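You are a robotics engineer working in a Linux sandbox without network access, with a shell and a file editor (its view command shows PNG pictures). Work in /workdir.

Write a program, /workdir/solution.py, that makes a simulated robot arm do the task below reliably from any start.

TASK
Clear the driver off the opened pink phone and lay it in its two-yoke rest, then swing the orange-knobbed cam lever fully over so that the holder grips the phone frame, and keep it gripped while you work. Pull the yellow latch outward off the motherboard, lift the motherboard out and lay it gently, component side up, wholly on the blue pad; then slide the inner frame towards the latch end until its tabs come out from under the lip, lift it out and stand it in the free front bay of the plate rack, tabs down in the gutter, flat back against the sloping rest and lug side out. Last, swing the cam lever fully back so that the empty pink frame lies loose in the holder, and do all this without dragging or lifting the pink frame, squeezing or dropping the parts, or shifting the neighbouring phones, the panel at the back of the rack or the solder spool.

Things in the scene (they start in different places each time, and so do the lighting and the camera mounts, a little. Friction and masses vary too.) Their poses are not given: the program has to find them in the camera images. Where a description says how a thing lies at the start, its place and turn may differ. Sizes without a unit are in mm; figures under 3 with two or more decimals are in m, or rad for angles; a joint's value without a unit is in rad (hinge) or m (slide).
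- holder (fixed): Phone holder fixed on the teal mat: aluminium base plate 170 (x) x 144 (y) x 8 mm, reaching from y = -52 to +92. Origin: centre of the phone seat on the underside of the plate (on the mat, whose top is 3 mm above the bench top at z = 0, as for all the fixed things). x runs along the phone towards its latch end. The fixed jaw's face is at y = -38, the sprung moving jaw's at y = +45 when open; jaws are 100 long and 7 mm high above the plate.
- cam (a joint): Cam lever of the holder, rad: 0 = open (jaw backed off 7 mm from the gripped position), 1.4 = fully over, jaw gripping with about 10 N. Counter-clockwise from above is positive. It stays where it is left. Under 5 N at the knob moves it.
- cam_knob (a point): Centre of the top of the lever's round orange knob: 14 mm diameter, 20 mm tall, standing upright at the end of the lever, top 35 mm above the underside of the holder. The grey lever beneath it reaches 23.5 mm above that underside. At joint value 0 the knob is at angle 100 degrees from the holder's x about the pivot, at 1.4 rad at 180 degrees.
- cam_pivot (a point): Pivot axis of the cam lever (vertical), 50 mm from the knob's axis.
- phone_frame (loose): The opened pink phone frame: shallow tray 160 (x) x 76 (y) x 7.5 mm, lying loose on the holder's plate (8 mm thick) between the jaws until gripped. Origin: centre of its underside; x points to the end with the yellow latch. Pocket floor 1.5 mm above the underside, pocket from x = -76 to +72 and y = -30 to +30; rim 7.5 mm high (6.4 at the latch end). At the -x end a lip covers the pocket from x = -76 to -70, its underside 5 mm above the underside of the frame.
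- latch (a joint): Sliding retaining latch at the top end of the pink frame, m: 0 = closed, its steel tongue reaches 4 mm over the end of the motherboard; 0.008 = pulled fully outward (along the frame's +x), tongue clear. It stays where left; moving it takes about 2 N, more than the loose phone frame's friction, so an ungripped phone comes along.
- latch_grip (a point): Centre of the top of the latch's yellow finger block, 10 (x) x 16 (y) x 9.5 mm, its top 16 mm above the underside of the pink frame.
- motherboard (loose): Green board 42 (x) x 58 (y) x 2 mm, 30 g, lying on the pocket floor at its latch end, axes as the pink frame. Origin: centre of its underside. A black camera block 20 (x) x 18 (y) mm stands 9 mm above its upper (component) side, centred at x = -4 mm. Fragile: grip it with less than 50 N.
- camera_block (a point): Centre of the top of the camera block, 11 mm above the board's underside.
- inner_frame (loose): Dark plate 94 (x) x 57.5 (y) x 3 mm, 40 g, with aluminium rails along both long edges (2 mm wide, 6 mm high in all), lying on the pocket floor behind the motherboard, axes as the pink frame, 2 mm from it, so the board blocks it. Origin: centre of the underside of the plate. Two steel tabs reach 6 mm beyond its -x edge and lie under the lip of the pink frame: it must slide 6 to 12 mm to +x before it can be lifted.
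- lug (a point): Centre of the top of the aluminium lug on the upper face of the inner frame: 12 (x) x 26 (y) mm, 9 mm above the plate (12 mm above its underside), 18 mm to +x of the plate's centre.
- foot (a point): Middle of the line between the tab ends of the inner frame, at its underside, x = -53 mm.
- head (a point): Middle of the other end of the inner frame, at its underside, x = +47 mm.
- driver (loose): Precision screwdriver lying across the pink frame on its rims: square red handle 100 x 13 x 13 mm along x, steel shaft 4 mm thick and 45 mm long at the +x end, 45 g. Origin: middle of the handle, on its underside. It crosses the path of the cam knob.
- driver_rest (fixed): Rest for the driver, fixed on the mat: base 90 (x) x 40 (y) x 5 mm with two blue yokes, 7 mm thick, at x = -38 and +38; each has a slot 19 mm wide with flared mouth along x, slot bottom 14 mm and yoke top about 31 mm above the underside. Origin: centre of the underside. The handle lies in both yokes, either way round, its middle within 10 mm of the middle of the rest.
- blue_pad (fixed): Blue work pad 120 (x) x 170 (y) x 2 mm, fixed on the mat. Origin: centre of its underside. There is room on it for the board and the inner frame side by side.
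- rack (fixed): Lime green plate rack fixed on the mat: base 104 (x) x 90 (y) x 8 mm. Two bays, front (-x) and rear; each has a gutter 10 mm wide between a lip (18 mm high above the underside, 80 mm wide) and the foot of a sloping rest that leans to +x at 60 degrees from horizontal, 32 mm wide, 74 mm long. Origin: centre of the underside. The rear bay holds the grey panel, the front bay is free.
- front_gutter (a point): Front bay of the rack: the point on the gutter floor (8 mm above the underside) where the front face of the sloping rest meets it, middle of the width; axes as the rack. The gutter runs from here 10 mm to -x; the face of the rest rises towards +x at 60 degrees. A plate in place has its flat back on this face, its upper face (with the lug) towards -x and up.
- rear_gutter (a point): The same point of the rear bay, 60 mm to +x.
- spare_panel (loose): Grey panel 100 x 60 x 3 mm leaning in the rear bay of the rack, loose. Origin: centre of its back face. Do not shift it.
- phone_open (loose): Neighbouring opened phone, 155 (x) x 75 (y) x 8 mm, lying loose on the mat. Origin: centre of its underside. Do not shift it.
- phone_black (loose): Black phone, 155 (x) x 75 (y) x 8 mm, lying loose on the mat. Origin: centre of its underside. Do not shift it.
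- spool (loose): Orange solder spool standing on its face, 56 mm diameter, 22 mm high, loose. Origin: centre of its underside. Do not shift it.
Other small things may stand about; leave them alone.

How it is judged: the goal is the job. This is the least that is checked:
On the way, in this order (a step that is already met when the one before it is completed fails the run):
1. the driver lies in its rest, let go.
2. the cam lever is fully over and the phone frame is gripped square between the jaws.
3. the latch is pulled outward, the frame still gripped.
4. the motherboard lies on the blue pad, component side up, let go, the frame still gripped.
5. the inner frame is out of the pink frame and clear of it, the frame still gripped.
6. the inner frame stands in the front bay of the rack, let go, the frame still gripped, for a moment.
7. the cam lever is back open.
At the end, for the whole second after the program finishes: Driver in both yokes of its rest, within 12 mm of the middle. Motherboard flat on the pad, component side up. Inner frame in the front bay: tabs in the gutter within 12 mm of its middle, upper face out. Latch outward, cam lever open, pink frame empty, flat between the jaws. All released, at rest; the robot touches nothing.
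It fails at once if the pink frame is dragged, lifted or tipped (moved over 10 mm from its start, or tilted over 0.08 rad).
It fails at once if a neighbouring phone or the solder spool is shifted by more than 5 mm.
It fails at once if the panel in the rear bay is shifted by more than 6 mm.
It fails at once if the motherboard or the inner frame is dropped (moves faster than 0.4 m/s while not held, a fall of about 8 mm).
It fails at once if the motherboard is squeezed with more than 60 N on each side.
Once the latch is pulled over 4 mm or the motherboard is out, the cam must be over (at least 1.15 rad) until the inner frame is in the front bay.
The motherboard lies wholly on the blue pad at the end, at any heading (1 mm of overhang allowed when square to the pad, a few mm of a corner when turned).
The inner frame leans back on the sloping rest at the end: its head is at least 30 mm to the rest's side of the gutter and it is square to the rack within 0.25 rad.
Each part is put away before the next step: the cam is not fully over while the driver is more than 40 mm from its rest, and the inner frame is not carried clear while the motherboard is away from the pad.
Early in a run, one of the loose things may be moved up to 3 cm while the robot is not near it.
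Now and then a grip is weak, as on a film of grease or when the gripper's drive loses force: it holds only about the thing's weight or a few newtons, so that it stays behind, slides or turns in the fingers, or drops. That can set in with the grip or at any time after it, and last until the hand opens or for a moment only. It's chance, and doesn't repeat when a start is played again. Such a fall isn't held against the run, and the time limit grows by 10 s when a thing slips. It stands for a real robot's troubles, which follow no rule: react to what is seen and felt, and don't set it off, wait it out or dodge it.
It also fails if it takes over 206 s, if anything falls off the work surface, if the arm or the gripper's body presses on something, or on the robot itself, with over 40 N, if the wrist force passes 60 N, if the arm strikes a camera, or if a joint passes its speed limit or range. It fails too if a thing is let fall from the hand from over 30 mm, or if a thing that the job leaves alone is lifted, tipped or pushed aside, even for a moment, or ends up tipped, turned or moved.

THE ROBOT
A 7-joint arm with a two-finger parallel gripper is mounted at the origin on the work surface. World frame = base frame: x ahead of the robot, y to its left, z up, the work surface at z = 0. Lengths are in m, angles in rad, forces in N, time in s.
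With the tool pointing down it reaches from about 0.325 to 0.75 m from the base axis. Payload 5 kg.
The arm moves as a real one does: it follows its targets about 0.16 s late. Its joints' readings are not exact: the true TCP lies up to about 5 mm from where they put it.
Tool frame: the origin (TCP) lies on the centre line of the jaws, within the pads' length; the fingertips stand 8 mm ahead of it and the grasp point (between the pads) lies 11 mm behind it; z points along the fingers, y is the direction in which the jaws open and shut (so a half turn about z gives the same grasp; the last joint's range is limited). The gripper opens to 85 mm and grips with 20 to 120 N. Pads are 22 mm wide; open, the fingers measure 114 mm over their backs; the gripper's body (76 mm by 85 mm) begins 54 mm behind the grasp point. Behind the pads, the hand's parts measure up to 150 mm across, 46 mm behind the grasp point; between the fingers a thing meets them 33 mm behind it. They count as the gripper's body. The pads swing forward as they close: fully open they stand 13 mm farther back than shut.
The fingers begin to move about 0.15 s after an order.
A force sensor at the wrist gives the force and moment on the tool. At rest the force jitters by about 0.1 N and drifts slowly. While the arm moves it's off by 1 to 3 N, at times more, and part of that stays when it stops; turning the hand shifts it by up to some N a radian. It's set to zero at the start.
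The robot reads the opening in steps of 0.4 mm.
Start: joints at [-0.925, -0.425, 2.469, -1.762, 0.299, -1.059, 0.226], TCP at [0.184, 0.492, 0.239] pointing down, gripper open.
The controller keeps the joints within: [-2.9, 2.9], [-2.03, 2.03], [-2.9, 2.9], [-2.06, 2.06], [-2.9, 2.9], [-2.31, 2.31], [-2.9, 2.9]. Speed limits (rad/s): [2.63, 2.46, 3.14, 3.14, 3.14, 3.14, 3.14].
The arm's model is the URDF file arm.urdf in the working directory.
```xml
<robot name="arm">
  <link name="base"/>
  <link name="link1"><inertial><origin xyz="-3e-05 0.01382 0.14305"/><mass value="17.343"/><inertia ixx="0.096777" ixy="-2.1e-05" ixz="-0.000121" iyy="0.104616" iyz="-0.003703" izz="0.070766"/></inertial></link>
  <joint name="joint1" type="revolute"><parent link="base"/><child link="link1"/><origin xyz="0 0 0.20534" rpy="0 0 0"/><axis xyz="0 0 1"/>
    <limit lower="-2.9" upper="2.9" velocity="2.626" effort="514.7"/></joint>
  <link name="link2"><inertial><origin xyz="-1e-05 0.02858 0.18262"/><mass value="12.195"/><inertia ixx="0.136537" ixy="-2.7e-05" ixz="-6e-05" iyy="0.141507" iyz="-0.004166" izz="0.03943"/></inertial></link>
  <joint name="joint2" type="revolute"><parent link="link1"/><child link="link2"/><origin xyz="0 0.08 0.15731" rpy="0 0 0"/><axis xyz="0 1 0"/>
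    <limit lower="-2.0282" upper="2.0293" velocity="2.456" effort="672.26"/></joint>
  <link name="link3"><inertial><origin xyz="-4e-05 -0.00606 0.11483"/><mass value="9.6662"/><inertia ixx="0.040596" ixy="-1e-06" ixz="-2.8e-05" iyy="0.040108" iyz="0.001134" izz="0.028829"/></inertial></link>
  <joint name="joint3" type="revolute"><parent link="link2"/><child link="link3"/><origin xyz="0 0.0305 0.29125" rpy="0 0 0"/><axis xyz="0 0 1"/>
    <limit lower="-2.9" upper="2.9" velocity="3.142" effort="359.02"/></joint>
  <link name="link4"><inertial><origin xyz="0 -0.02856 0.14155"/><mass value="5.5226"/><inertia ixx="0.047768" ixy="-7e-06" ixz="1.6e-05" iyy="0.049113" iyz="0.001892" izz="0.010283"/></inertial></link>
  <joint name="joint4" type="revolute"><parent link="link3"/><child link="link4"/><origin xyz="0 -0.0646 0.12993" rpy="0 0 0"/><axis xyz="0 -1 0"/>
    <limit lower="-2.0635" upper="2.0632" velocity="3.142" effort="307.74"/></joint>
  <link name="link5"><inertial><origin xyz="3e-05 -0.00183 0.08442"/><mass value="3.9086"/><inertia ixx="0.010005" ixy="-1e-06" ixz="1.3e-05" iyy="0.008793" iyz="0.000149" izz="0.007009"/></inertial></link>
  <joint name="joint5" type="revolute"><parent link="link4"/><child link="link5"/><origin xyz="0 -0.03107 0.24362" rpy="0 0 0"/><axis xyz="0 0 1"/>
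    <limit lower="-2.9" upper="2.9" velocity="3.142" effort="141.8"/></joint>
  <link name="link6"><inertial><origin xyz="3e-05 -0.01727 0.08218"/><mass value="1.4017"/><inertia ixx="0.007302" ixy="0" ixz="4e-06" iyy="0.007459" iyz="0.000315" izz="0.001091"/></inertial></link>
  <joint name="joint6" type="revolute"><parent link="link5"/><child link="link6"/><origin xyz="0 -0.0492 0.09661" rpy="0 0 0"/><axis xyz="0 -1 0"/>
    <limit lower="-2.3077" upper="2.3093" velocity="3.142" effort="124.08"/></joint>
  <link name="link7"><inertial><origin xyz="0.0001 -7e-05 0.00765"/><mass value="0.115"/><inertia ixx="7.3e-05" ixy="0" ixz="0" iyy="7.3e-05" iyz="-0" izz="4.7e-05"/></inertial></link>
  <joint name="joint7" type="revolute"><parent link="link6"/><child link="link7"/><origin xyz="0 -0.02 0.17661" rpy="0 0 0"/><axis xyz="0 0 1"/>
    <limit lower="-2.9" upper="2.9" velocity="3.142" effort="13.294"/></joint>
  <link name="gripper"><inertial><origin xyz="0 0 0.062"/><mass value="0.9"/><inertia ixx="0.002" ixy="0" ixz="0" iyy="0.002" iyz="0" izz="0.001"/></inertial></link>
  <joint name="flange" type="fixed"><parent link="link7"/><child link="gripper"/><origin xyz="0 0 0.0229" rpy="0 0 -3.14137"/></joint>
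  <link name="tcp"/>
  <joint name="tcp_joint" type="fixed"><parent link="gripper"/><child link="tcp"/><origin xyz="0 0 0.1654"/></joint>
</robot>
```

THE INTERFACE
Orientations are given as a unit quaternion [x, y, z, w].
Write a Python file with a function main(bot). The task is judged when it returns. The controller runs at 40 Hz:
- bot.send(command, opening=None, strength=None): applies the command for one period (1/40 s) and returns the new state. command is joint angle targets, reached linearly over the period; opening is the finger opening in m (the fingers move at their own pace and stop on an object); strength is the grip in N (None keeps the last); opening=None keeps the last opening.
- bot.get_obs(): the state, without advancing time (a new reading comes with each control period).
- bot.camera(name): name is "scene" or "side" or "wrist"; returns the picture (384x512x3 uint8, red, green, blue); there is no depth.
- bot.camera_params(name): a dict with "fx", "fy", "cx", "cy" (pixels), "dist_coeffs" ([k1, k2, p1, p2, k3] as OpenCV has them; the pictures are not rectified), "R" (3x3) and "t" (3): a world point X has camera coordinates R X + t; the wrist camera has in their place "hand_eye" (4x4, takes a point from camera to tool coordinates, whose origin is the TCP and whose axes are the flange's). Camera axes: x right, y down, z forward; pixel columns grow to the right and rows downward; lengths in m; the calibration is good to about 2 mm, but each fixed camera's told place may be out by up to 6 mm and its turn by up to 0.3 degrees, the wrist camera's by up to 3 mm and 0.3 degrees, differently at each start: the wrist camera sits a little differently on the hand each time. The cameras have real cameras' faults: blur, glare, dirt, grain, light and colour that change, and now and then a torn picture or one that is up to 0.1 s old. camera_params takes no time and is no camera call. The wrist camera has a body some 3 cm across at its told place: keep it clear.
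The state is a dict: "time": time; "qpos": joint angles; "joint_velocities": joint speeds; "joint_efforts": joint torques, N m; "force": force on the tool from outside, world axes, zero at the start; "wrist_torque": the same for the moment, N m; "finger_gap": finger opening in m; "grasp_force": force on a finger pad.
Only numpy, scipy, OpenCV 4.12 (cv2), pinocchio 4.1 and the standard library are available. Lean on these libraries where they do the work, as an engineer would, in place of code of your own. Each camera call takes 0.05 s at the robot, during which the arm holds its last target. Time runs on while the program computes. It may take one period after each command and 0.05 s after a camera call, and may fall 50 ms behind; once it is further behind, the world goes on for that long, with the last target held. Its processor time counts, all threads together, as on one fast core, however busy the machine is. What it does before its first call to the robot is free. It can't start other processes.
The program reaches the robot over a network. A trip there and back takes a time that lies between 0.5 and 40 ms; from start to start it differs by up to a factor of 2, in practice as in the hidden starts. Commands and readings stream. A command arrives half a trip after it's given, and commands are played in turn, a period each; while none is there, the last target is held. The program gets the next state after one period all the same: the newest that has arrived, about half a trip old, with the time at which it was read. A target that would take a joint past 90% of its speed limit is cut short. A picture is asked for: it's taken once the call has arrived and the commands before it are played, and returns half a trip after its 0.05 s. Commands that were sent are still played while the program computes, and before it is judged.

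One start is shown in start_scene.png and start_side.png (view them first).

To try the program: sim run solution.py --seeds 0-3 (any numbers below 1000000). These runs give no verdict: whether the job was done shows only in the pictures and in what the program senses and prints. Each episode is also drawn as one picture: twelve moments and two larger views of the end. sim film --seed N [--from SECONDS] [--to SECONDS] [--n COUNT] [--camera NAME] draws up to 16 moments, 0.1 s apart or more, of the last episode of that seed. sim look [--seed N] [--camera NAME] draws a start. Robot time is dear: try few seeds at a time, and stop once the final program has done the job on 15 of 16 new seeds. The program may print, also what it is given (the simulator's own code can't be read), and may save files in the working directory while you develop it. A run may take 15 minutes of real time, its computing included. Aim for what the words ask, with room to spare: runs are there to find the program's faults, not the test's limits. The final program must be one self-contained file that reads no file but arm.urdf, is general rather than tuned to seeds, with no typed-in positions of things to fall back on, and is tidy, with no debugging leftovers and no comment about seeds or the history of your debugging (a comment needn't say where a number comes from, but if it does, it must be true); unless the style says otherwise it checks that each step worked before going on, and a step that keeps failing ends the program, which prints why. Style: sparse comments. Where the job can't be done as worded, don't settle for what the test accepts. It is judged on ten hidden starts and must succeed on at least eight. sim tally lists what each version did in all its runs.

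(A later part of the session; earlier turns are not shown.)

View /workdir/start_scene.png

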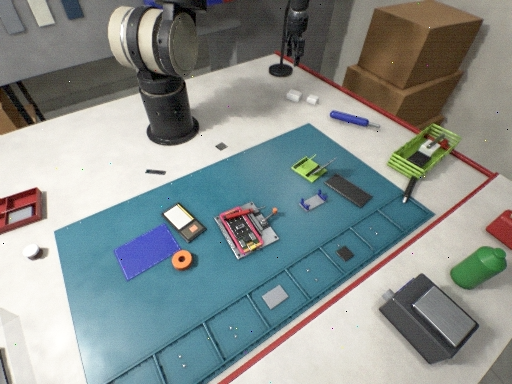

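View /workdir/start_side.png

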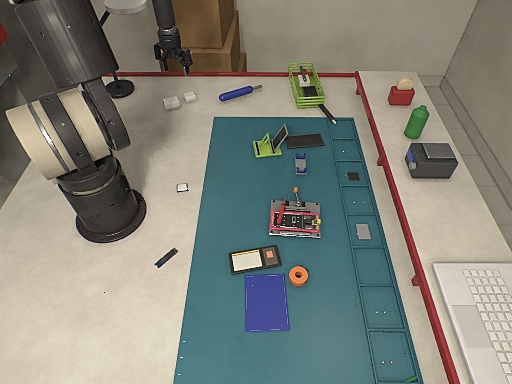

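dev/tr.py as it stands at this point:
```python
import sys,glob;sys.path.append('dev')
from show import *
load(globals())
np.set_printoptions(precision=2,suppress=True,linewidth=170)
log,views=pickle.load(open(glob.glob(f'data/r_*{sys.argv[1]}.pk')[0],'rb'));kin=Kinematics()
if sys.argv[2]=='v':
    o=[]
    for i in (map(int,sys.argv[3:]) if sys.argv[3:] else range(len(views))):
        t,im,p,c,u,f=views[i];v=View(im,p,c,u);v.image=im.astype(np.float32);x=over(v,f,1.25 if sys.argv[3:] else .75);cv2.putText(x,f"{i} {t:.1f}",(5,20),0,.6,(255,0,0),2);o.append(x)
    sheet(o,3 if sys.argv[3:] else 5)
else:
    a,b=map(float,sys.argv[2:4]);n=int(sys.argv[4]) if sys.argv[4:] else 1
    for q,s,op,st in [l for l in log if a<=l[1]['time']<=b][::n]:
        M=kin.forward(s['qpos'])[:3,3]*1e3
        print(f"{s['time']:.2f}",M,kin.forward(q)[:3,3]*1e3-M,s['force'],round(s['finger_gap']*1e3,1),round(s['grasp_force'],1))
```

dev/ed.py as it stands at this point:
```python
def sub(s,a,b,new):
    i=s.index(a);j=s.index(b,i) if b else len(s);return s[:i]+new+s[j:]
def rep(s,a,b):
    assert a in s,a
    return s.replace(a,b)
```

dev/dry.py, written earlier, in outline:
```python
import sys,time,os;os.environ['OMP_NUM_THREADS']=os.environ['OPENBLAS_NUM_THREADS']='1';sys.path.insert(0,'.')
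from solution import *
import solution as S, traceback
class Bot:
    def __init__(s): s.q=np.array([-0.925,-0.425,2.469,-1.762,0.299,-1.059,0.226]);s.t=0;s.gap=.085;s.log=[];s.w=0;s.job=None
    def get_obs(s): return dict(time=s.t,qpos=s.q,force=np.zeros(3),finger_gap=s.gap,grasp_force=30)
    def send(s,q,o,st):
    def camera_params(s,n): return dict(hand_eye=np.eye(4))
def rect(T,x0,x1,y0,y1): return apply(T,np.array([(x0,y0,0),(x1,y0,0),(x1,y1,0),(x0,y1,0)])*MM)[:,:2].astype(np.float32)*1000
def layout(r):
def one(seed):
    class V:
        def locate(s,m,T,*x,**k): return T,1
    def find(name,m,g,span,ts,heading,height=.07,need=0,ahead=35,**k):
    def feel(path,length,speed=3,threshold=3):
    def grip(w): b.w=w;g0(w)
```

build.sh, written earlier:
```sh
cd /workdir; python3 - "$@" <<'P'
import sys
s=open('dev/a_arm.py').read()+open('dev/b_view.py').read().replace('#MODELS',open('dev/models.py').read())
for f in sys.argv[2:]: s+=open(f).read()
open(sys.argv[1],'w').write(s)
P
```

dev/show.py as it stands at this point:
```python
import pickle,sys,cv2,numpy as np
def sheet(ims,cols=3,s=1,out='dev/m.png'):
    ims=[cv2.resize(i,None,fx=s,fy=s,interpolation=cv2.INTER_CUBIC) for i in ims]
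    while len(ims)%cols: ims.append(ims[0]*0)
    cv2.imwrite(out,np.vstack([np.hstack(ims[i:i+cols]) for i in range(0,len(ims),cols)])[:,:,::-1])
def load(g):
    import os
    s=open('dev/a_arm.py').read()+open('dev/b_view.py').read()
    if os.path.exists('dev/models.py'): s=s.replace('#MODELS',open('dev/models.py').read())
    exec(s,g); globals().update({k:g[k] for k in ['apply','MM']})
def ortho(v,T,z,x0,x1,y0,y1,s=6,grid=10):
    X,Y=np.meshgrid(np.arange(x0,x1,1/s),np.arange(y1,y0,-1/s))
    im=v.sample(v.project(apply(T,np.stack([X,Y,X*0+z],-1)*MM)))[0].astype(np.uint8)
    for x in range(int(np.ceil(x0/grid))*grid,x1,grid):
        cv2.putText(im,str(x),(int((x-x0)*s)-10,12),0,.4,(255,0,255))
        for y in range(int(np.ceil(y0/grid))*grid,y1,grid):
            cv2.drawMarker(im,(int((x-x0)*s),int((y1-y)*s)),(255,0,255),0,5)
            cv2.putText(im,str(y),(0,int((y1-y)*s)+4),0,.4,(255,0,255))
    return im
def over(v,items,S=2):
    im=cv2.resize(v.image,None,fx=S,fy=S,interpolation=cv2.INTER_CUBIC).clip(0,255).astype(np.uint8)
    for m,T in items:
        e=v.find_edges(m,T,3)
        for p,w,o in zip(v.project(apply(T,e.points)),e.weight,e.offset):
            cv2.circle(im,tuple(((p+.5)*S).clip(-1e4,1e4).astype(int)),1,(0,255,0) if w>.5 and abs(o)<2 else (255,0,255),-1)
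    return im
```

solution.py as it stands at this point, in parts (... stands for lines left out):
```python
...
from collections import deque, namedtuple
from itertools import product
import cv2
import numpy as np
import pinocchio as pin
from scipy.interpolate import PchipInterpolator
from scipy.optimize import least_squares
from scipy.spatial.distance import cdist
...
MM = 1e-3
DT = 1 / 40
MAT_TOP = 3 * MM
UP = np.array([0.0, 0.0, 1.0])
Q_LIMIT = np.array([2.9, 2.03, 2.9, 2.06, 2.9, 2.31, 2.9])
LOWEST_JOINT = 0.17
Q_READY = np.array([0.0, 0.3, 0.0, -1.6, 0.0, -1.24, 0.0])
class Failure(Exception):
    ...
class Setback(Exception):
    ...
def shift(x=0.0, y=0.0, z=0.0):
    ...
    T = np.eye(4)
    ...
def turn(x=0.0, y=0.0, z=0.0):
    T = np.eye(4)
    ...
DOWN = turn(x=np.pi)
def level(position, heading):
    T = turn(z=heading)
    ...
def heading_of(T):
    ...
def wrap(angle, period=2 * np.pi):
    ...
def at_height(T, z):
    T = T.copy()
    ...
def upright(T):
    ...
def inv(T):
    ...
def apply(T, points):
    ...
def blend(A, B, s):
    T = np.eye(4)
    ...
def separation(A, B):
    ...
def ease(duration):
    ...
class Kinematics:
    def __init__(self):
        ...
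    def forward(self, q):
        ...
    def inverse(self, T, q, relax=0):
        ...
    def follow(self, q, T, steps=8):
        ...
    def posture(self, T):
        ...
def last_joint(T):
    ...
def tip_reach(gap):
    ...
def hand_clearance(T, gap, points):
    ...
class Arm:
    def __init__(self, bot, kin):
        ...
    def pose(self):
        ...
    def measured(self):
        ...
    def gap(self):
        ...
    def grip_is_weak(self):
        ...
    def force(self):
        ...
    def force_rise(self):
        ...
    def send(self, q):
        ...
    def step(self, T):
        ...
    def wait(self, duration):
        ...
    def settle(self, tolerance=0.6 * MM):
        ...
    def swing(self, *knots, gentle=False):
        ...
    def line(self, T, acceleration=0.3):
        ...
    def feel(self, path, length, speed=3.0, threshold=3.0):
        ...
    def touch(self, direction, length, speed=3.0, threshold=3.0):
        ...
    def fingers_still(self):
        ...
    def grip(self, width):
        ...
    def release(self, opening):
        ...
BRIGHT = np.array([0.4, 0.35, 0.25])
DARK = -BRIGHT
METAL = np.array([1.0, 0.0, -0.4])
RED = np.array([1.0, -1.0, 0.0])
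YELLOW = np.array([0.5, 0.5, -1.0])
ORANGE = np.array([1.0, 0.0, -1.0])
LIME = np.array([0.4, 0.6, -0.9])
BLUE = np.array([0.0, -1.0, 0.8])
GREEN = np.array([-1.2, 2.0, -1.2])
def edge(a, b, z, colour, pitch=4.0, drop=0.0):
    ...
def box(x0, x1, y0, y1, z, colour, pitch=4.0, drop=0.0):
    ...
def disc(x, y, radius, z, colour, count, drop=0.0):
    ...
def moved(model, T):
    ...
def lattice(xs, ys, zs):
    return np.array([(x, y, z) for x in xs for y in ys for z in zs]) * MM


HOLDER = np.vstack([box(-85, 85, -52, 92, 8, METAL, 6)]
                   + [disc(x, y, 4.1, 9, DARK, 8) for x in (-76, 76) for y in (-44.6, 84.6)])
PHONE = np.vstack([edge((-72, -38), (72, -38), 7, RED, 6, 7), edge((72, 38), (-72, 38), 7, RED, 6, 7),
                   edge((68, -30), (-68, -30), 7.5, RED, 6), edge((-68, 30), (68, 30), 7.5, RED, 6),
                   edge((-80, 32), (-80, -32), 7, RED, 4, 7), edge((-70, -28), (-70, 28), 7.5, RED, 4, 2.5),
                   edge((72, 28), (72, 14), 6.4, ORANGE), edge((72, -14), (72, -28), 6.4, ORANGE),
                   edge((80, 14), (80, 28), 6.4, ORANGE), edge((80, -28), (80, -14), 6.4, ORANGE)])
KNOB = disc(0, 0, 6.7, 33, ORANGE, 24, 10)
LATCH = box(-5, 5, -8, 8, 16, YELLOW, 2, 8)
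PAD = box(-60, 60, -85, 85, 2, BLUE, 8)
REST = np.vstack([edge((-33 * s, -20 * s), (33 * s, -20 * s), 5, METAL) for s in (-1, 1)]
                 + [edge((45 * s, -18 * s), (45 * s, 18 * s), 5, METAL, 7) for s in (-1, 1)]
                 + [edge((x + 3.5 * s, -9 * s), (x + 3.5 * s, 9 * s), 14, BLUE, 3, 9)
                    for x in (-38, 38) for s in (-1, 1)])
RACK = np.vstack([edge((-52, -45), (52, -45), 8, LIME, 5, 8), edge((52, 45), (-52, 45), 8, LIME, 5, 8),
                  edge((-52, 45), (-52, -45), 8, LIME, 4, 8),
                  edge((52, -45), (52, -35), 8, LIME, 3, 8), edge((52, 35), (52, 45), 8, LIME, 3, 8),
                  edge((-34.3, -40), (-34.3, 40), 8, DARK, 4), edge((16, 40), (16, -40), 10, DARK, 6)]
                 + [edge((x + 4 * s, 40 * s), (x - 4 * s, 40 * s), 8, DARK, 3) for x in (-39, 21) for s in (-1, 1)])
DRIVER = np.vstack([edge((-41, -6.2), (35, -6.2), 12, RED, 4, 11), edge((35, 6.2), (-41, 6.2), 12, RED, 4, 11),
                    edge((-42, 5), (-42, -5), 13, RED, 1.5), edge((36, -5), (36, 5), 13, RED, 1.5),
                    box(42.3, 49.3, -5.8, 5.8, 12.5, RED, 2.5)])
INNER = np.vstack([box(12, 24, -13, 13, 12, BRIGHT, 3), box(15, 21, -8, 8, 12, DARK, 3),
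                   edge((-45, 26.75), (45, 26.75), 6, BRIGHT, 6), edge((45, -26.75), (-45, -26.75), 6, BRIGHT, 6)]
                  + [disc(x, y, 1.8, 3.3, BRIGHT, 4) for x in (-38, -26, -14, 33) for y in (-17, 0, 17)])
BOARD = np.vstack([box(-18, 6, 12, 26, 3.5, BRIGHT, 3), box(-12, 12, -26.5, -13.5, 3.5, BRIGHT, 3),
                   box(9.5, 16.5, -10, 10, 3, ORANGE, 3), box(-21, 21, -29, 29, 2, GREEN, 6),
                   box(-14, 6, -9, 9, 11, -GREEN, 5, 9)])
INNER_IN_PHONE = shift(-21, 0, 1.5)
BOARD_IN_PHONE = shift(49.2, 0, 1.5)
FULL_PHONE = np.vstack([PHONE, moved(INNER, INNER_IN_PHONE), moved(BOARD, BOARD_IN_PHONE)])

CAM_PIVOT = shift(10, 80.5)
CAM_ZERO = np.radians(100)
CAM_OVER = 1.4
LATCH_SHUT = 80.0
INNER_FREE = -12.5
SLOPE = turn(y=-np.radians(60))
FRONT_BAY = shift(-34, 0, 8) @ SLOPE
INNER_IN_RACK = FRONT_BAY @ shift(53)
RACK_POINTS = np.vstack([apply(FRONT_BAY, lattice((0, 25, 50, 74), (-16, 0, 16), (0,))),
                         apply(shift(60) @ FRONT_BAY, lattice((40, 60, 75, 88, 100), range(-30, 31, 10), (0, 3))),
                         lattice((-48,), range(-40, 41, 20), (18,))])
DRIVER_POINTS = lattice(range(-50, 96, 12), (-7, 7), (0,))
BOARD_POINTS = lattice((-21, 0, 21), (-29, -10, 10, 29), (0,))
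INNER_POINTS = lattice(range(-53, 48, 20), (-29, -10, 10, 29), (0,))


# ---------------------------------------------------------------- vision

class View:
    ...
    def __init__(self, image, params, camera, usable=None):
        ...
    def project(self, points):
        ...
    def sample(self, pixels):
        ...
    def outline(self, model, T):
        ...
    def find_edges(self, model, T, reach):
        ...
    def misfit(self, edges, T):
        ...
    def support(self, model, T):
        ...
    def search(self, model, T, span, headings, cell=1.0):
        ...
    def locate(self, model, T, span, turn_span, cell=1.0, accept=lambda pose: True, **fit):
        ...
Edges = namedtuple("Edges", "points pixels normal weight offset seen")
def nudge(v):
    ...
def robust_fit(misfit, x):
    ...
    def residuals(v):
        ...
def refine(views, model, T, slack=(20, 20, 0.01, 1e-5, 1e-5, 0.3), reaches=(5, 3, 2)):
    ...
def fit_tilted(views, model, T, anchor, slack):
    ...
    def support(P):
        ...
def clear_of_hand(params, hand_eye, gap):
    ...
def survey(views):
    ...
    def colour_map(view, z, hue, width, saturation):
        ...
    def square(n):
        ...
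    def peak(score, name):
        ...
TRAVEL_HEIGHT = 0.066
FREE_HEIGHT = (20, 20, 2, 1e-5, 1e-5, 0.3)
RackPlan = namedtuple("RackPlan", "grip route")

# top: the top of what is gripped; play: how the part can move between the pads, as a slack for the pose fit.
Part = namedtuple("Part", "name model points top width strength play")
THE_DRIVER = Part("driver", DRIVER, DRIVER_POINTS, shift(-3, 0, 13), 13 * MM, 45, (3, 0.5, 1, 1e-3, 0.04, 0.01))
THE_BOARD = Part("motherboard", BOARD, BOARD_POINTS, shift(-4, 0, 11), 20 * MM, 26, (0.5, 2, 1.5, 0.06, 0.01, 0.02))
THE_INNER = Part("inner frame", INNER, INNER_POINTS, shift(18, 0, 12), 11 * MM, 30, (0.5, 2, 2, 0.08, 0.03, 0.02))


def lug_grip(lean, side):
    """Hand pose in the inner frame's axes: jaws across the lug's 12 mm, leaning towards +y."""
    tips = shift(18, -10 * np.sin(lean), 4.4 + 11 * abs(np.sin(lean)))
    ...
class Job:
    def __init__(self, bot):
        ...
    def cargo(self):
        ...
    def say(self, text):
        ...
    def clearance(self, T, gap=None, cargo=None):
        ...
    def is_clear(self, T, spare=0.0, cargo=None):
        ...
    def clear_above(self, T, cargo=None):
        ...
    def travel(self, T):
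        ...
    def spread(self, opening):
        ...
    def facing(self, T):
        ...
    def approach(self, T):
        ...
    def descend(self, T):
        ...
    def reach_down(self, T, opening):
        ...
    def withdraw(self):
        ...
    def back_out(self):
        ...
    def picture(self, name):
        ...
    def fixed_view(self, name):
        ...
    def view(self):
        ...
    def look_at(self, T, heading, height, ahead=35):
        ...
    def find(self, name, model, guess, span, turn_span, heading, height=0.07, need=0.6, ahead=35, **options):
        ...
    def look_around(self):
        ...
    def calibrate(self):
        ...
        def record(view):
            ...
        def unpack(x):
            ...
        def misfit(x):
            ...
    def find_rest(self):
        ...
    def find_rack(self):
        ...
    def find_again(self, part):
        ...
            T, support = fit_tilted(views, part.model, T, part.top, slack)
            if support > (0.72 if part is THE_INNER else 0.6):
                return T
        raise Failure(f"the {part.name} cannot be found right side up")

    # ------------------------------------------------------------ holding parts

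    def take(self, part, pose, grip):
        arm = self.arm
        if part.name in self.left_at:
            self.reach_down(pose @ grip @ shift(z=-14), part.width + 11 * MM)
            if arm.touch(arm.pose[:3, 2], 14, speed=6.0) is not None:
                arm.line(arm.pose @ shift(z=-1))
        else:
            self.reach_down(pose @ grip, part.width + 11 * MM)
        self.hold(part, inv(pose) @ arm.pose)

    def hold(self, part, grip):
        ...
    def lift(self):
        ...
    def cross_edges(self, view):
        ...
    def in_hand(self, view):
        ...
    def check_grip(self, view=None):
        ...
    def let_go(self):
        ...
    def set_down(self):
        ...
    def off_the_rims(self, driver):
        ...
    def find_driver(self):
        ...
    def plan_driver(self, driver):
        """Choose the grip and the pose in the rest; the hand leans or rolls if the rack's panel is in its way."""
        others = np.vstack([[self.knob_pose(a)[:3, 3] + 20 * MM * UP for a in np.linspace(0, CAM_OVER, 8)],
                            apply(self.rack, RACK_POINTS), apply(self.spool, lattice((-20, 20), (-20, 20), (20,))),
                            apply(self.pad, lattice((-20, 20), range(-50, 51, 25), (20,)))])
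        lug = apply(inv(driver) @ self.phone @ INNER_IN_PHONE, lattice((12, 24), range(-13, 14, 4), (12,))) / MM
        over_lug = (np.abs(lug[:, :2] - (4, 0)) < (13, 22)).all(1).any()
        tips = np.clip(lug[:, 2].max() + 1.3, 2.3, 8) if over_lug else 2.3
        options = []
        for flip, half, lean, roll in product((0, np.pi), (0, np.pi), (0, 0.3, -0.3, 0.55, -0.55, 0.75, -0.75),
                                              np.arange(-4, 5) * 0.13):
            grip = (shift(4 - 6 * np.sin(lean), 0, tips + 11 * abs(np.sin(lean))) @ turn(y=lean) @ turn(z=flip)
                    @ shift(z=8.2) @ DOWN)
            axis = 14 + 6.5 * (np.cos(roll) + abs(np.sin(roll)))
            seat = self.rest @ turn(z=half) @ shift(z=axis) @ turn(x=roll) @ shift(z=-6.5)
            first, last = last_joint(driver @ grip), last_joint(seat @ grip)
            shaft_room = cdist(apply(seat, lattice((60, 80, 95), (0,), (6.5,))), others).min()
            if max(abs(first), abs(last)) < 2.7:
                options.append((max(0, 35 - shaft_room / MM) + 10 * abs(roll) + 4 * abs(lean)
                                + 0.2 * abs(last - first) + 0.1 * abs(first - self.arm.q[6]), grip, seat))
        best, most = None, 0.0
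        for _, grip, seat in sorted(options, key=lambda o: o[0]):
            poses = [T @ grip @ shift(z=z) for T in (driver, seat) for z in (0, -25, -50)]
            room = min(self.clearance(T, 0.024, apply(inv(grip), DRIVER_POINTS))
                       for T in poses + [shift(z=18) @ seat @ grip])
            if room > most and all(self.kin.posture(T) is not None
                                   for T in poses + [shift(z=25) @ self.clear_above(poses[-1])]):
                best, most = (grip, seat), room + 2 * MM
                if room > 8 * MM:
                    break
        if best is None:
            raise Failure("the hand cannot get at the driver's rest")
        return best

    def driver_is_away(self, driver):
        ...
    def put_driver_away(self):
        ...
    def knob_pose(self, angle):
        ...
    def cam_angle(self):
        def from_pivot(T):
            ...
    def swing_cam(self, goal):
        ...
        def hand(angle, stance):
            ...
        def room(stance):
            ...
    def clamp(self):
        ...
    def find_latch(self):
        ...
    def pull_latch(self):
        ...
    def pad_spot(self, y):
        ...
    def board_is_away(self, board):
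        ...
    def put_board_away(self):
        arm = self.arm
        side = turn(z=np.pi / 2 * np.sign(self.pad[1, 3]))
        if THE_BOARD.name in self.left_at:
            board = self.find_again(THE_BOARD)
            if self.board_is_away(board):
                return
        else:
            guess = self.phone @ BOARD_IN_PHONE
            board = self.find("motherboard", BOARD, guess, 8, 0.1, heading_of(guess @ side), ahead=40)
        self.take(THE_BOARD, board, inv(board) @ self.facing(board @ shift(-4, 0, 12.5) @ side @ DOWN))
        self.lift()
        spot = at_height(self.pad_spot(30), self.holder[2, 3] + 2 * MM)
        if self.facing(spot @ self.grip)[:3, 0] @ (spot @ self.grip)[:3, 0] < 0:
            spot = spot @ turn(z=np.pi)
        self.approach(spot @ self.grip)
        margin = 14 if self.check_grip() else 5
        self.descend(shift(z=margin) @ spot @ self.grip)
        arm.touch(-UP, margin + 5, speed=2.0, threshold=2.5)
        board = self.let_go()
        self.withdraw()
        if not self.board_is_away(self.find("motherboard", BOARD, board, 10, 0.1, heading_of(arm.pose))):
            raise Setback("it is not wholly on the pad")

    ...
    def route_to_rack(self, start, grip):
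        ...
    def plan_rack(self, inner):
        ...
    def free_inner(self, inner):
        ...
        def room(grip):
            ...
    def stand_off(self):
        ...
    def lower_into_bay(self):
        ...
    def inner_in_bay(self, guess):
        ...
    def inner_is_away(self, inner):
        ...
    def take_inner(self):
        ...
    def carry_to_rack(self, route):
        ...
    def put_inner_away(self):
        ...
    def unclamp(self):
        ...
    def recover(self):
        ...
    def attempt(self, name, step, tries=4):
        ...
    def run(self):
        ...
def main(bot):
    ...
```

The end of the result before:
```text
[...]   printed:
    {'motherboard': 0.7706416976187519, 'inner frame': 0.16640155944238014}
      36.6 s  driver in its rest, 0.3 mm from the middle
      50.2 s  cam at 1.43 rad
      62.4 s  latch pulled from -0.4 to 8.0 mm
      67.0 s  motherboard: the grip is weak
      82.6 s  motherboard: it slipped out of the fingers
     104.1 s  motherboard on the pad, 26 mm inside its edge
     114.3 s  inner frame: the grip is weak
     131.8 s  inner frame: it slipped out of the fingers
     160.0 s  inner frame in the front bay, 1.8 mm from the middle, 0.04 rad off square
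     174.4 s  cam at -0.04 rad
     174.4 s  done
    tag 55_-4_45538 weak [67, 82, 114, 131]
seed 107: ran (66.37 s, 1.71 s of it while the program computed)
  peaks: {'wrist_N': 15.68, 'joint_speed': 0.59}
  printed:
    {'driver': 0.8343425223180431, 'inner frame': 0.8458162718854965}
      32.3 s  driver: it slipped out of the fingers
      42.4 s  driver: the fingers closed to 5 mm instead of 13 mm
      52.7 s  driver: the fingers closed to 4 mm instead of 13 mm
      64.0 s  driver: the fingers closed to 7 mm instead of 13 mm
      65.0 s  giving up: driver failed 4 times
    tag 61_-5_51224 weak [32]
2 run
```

```bash
cd /workdir; sed -n '/it slip/,$p' data/r_*51224.txt; python3 dev/tr.py 51224 41.2 42.8 3; python3 dev/tr.py 51224 v -9 -8 -7 -3 -2 -1; cp dev/m.png dev/m2.png; sim film --seed 107 --from 39 --to 43 --n 6 --camera wrist; cp $(ls -t pics/* | head -1) dev/m.png
```

View /workdir/dev/m2.png

View /workdir/dev/m.png

```text
  32.3 driver: it slipped out of the fingers
  34.9  v 13 locate DRIVER [  7.08 -19.24  17.99 -12.98  10.17 106.09] 0.96
  35.1  v 13 locate DRIVER [  7.19 -19.21   2.79 -13.71  11.42 106.41] 0.97
  41.8    feel 8.05 of 14 peak 6.2
  42.4 driver: the fingers closed to 5 mm instead of 13 mm
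  45.4  v 16 locate DRIVER [  0.24   0.13  17.66  -9.37   7.81 105.33] 0.94
  45.5  v 16 locate DRIVER [  0.48   0.04   2.55 -10.     8.86 105.48] 0.94
  52.1    feel 6.49 of 14 peak 5.7
  52.7 driver: the fingers closed to 4 mm instead of 13 mm
  56.0  v 19 locate DRIVER [ -0.23  -0.09  15.6   -7.06   5.89 104.2 ] 0.93
  56.1  v 19 locate DRIVER [  0.03  -0.16   0.49  -8.06   6.72 104.48] 0.93
  63.4    feel 7.13 of 14 peak 9.5
  64.0 driver: the fingers closed to 7 mm instead of 13 mm
  65.0 giving up: driver failed 4 times
41.22 [611.48 215.32  37.49] [ 0.04 -0.16 -0.91] [1.64 1.93 0.87] 23.9 0.1
41.29 [611.52 215.24  37.09] [ 0.02 -0.16 -0.95] [1.45 2.08 1.77] 23.9 0.5
41.37 [611.58 215.22  36.69] [-0.02 -0.22 -1.  ] [1.04 3.55 1.35] 23.9 1.0
41.44 [611.59 215.28  36.28] [-0.02 -0.35 -1.03] [0.72 4.5  3.3 ] 23.9 1.5
41.52 [611.61 215.33  35.88] [-0.12 -0.03  1.48] [0.33 5.22 4.84] 23.9 2.0
41.59 [611.58 215.32  35.79] [-0.06 -0.18  0.69] [0.37 5.61 5.55] 23.9 2.2
41.67 [611.6  215.32  35.93] [-0.08 -0.18  0.55] [0.29 5.27 4.07] 23.9 2.0
41.74 [611.55 215.28  36.04] [-0.03 -0.14  0.44] [0.62 5.34 3.23] 23.9 1.9
41.82 [611.52 215.26  36.08] [ 0.01 -0.11  0.4 ] [0.7  5.43 3.08] 23.9 1.9
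41.89 [611.48 215.23  36.11] [ 0.03 -0.04  0.64] [1.03 5.46 2.63] 23.9 1.9
41.97 [611.44 215.19  36.19] [0.05 0.1  1.17] [1.34 5.74 1.78] 23.9 1.8
42.04 [611.35 215.11  36.44] [0.12 0.26 1.31] [ 2.02  5.31 -0.22] 23.9 1.6
42.12 [611.29 215.03  36.85] [0.18 0.34 0.91] [ 1.84  4.48 -1.7 ] 23.9 1.0
42.19 [611.2  214.92  37.29] [0.28 0.45 0.47] [-0.29  2.7   0.69] 22.7 0.7
42.27 [611.19 214.87  37.61] [0.29 0.49 0.14] [1.43 1.96 0.05] 11.9 0.0
42.34 [611.27 214.91  37.77] [ 0.21  0.46 -0.01] [1.   2.16 3.56] 5.2 15.3
42.42 [611.36 214.96  37.84] [ 0.11  0.4  -0.09] [0.87 1.61 2.88] 4.8 14.8
42.49 [611.41 214.99  37.86] [ 0.06  0.38 -0.11] [0.6  1.49 2.63] 4.8 14.8
42.57 [611.44 215.01  37.88] [ 0.03  0.36 -0.13] [0.5  1.39 2.44] 4.8 14.7
42.64 [611.5  215.05  37.91] [-0.03  0.32 -0.16] [1.7  1.77 0.14] 13.1 0.0
42.72 [611.54 215.07  37.93] [-0.07  0.3  -0.18] [1.71 2.04 0.27] 23.5 0.1
42.79 [611.57 215.08  37.95] [-0.09  0.29 -0.19] [1.8  2.05 0.18] 23.9 0.1
picture: /workdir/pics/part_4_107.png
```

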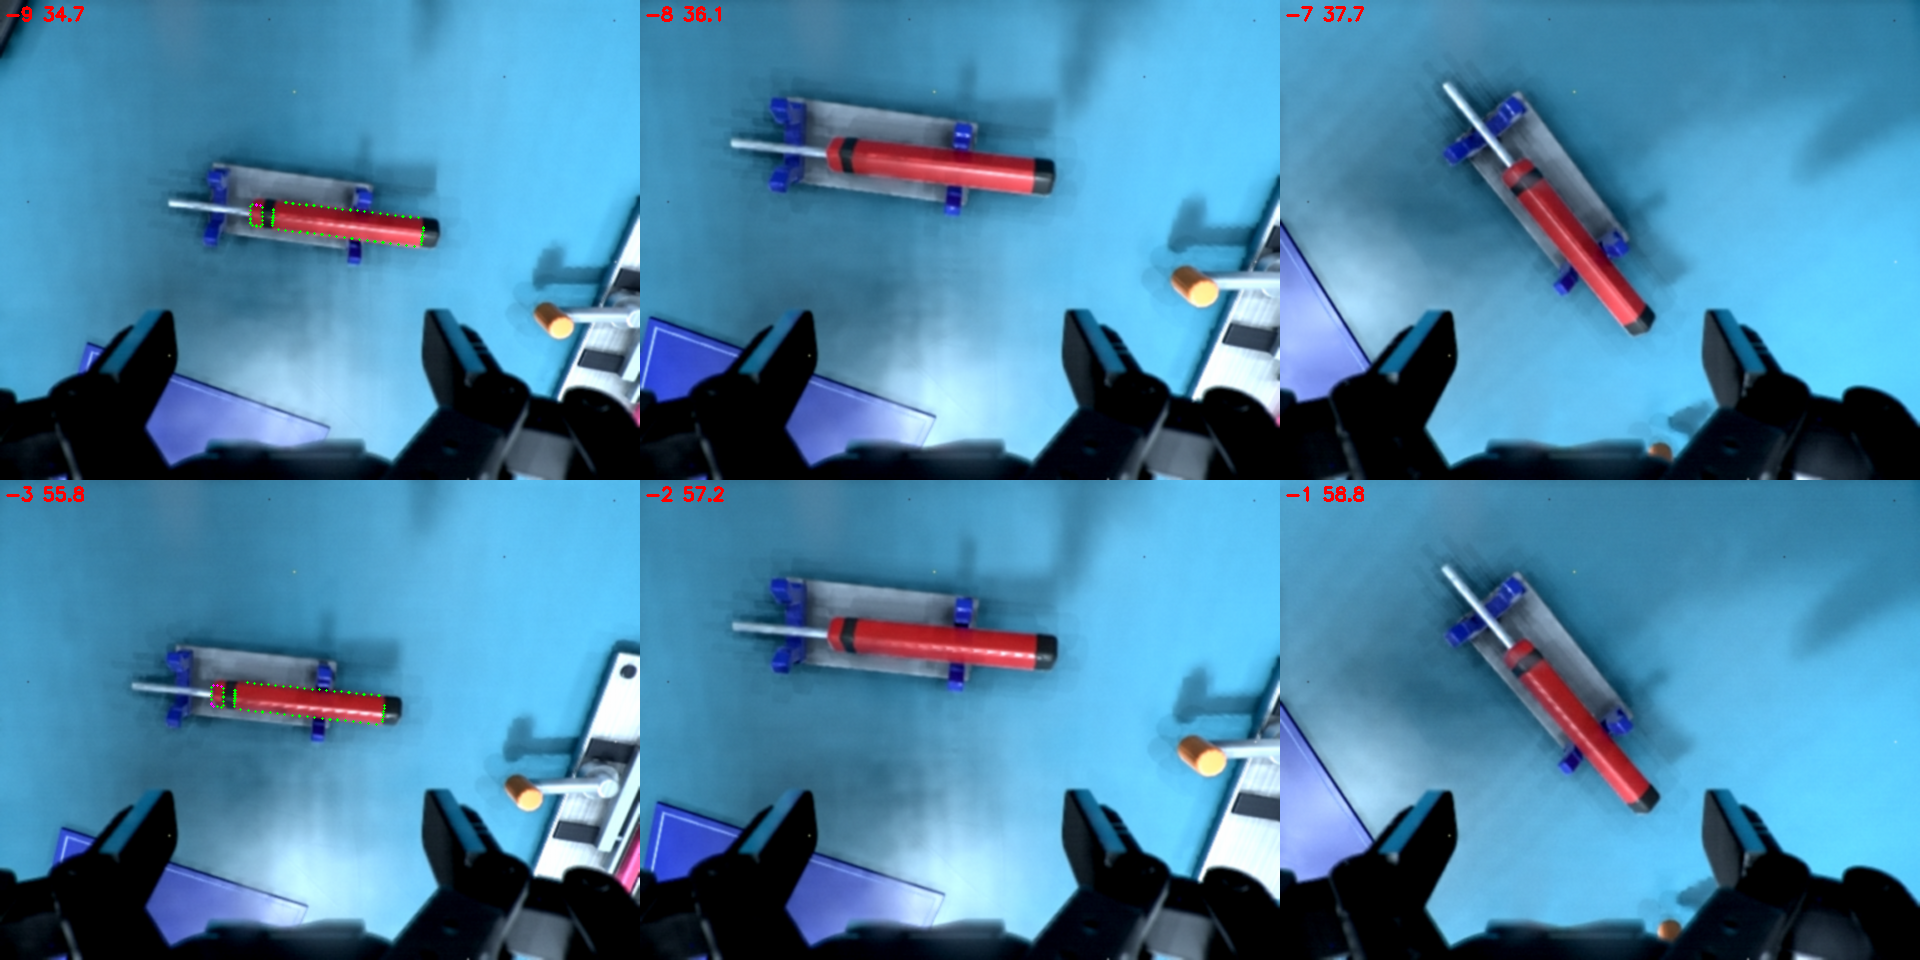

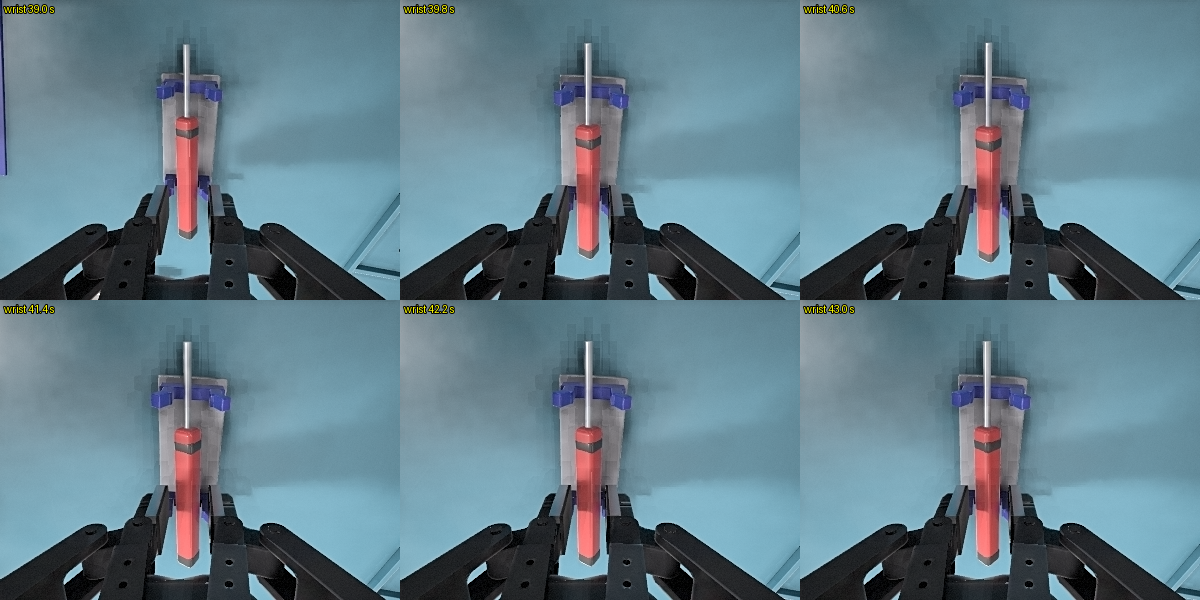

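```bash
cd /workdir; python3 - <<'E'
import sys,re;sys.path.append('dev')
from ed import *
s=open('dev/models.py').read()
s=rep(s,"DRIVER_POINTS =","YOKE_POINTS = lattice((-41.5, -34.5, 34.5, 41.5), (-19, -12, 12, 19), (22, 31))\nDRIVER_POINTS =");open('dev/models.py','w').write(s)
s=open('dev/c_job.py').read()
s=sub(s,"        lug = apply(inv(driver)","        options = []",'''        along = max((4, 12, -6, 19, -13, -19),
                    key=lambda x: self.finger_room(driver @ shift(x, 0, 10.5) @ DOWN, THE_DRIVER))
''')
s=sub(s,"            grip = (shift(4 - 6","            axis =",'''            tips = shift(along - 6 * np.sin(lean), 0, 2.3 + 11 * abs(np.sin(lean)))
            grip = tips @ turn(y=lean) @ turn(z=flip) @ shift(z=8.2) @ DOWN
''')
s=rep(s,"shift(z=axis) @ turn(x=roll)","shift((4 - along) / 6, 0, axis) @ turn(x=roll)")
s=rep(s,"if max(abs(first), abs(last)) < 2.7:","if max(abs(first), abs(last)) < 2.7 and along * lean < 6:")
s=rep(s,"    def take(self",'''    def finger_room(self, T, part):
        """Room, up to a comfortable 4 mm, between the open fingers at T and what sticks up from the mat."""
        things = [apply(self.rest, YOKE_POINTS), apply(self.holder @ CAM_PIVOT, lattice((-6, 6), (-6, 6), (23,))),
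                  apply(self.spool, lattice((-22, 0, 22), (-22, 0, 22), (22,))),
                  apply(self.phone, lattice((80, 90), (-8, 8), (16,))),
                  apply(self.phone @ INNER_IN_PHONE, lattice((12, 24), (-13, 0, 13), (12,))),
                  apply(self.knob_pose(0 if part is THE_DRIVER else CAM_OVER), lattice((-6, 6), (-6, 6), (35,))),
                  apply(self.rack, RACK_POINTS)]
        return min(4 * MM, hand_clearance(T, part.width + 11 * MM, np.vstack(things)))

    def take(self''')
s=rep(s,"20 * MM, 26, (0.5, 2, 1.5, 0.06, 0.01, 0.02))","19 * MM, 26, (2, 2, 1.5, 0.05, 0.05, 0.02))")
s=rep(s,"        self.take(THE_BOARD, board, inv(board) @ self.facing(board @ shift(-4, 0, 12.5) @ side @ DOWN))",'''        hands = [self.facing(board @ shift(-4, 0, 12.5) @ way @ DOWN) for way in (side, np.eye(4))]
        self.take(THE_BOARD, board, inv(board) @ max(hands, key=lambda T: self.finger_room(T, THE_BOARD)))''')
s=rep(s,"tries=4","tries=5")
open('dev/c_job.py','w').write(s)
E
sh dev/build.sh solution.py dev/c_job.py; python3 - <<'E'
import sys;sys.path.append('dev');import dry,solution as S,numpy as np
t0=S.Job.travel
def t(s,T):
    try:t0(s,T)
    except S.Setback:
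        a,b=s.clear_above(s.arm.pose),s.clear_above(T);print(a[:3,3],b[:3,3],b[:3,2],s.arm.q,s.kin.follow(s.arm.q,a,3),s.kin.posture(b),[s.kin.follow(s.arm.q,S.at_height(a,z),3) is None for z in (.1,.15,.2)]);raise
S.Job.travel=t;dry.one(330)
E
```

```text
[ 0.44 -0.08  0.07] [ 0.6  -0.34  0.07] [ 0.09  0.53 -0.85] [ 0.71  1.07 -0.54 -1.79 -0.07 -0.58 -1.12] [ 0.71  1.03 -0.55 -1.79 -0.07 -0.62 -1.14] None [False, False, False]
```

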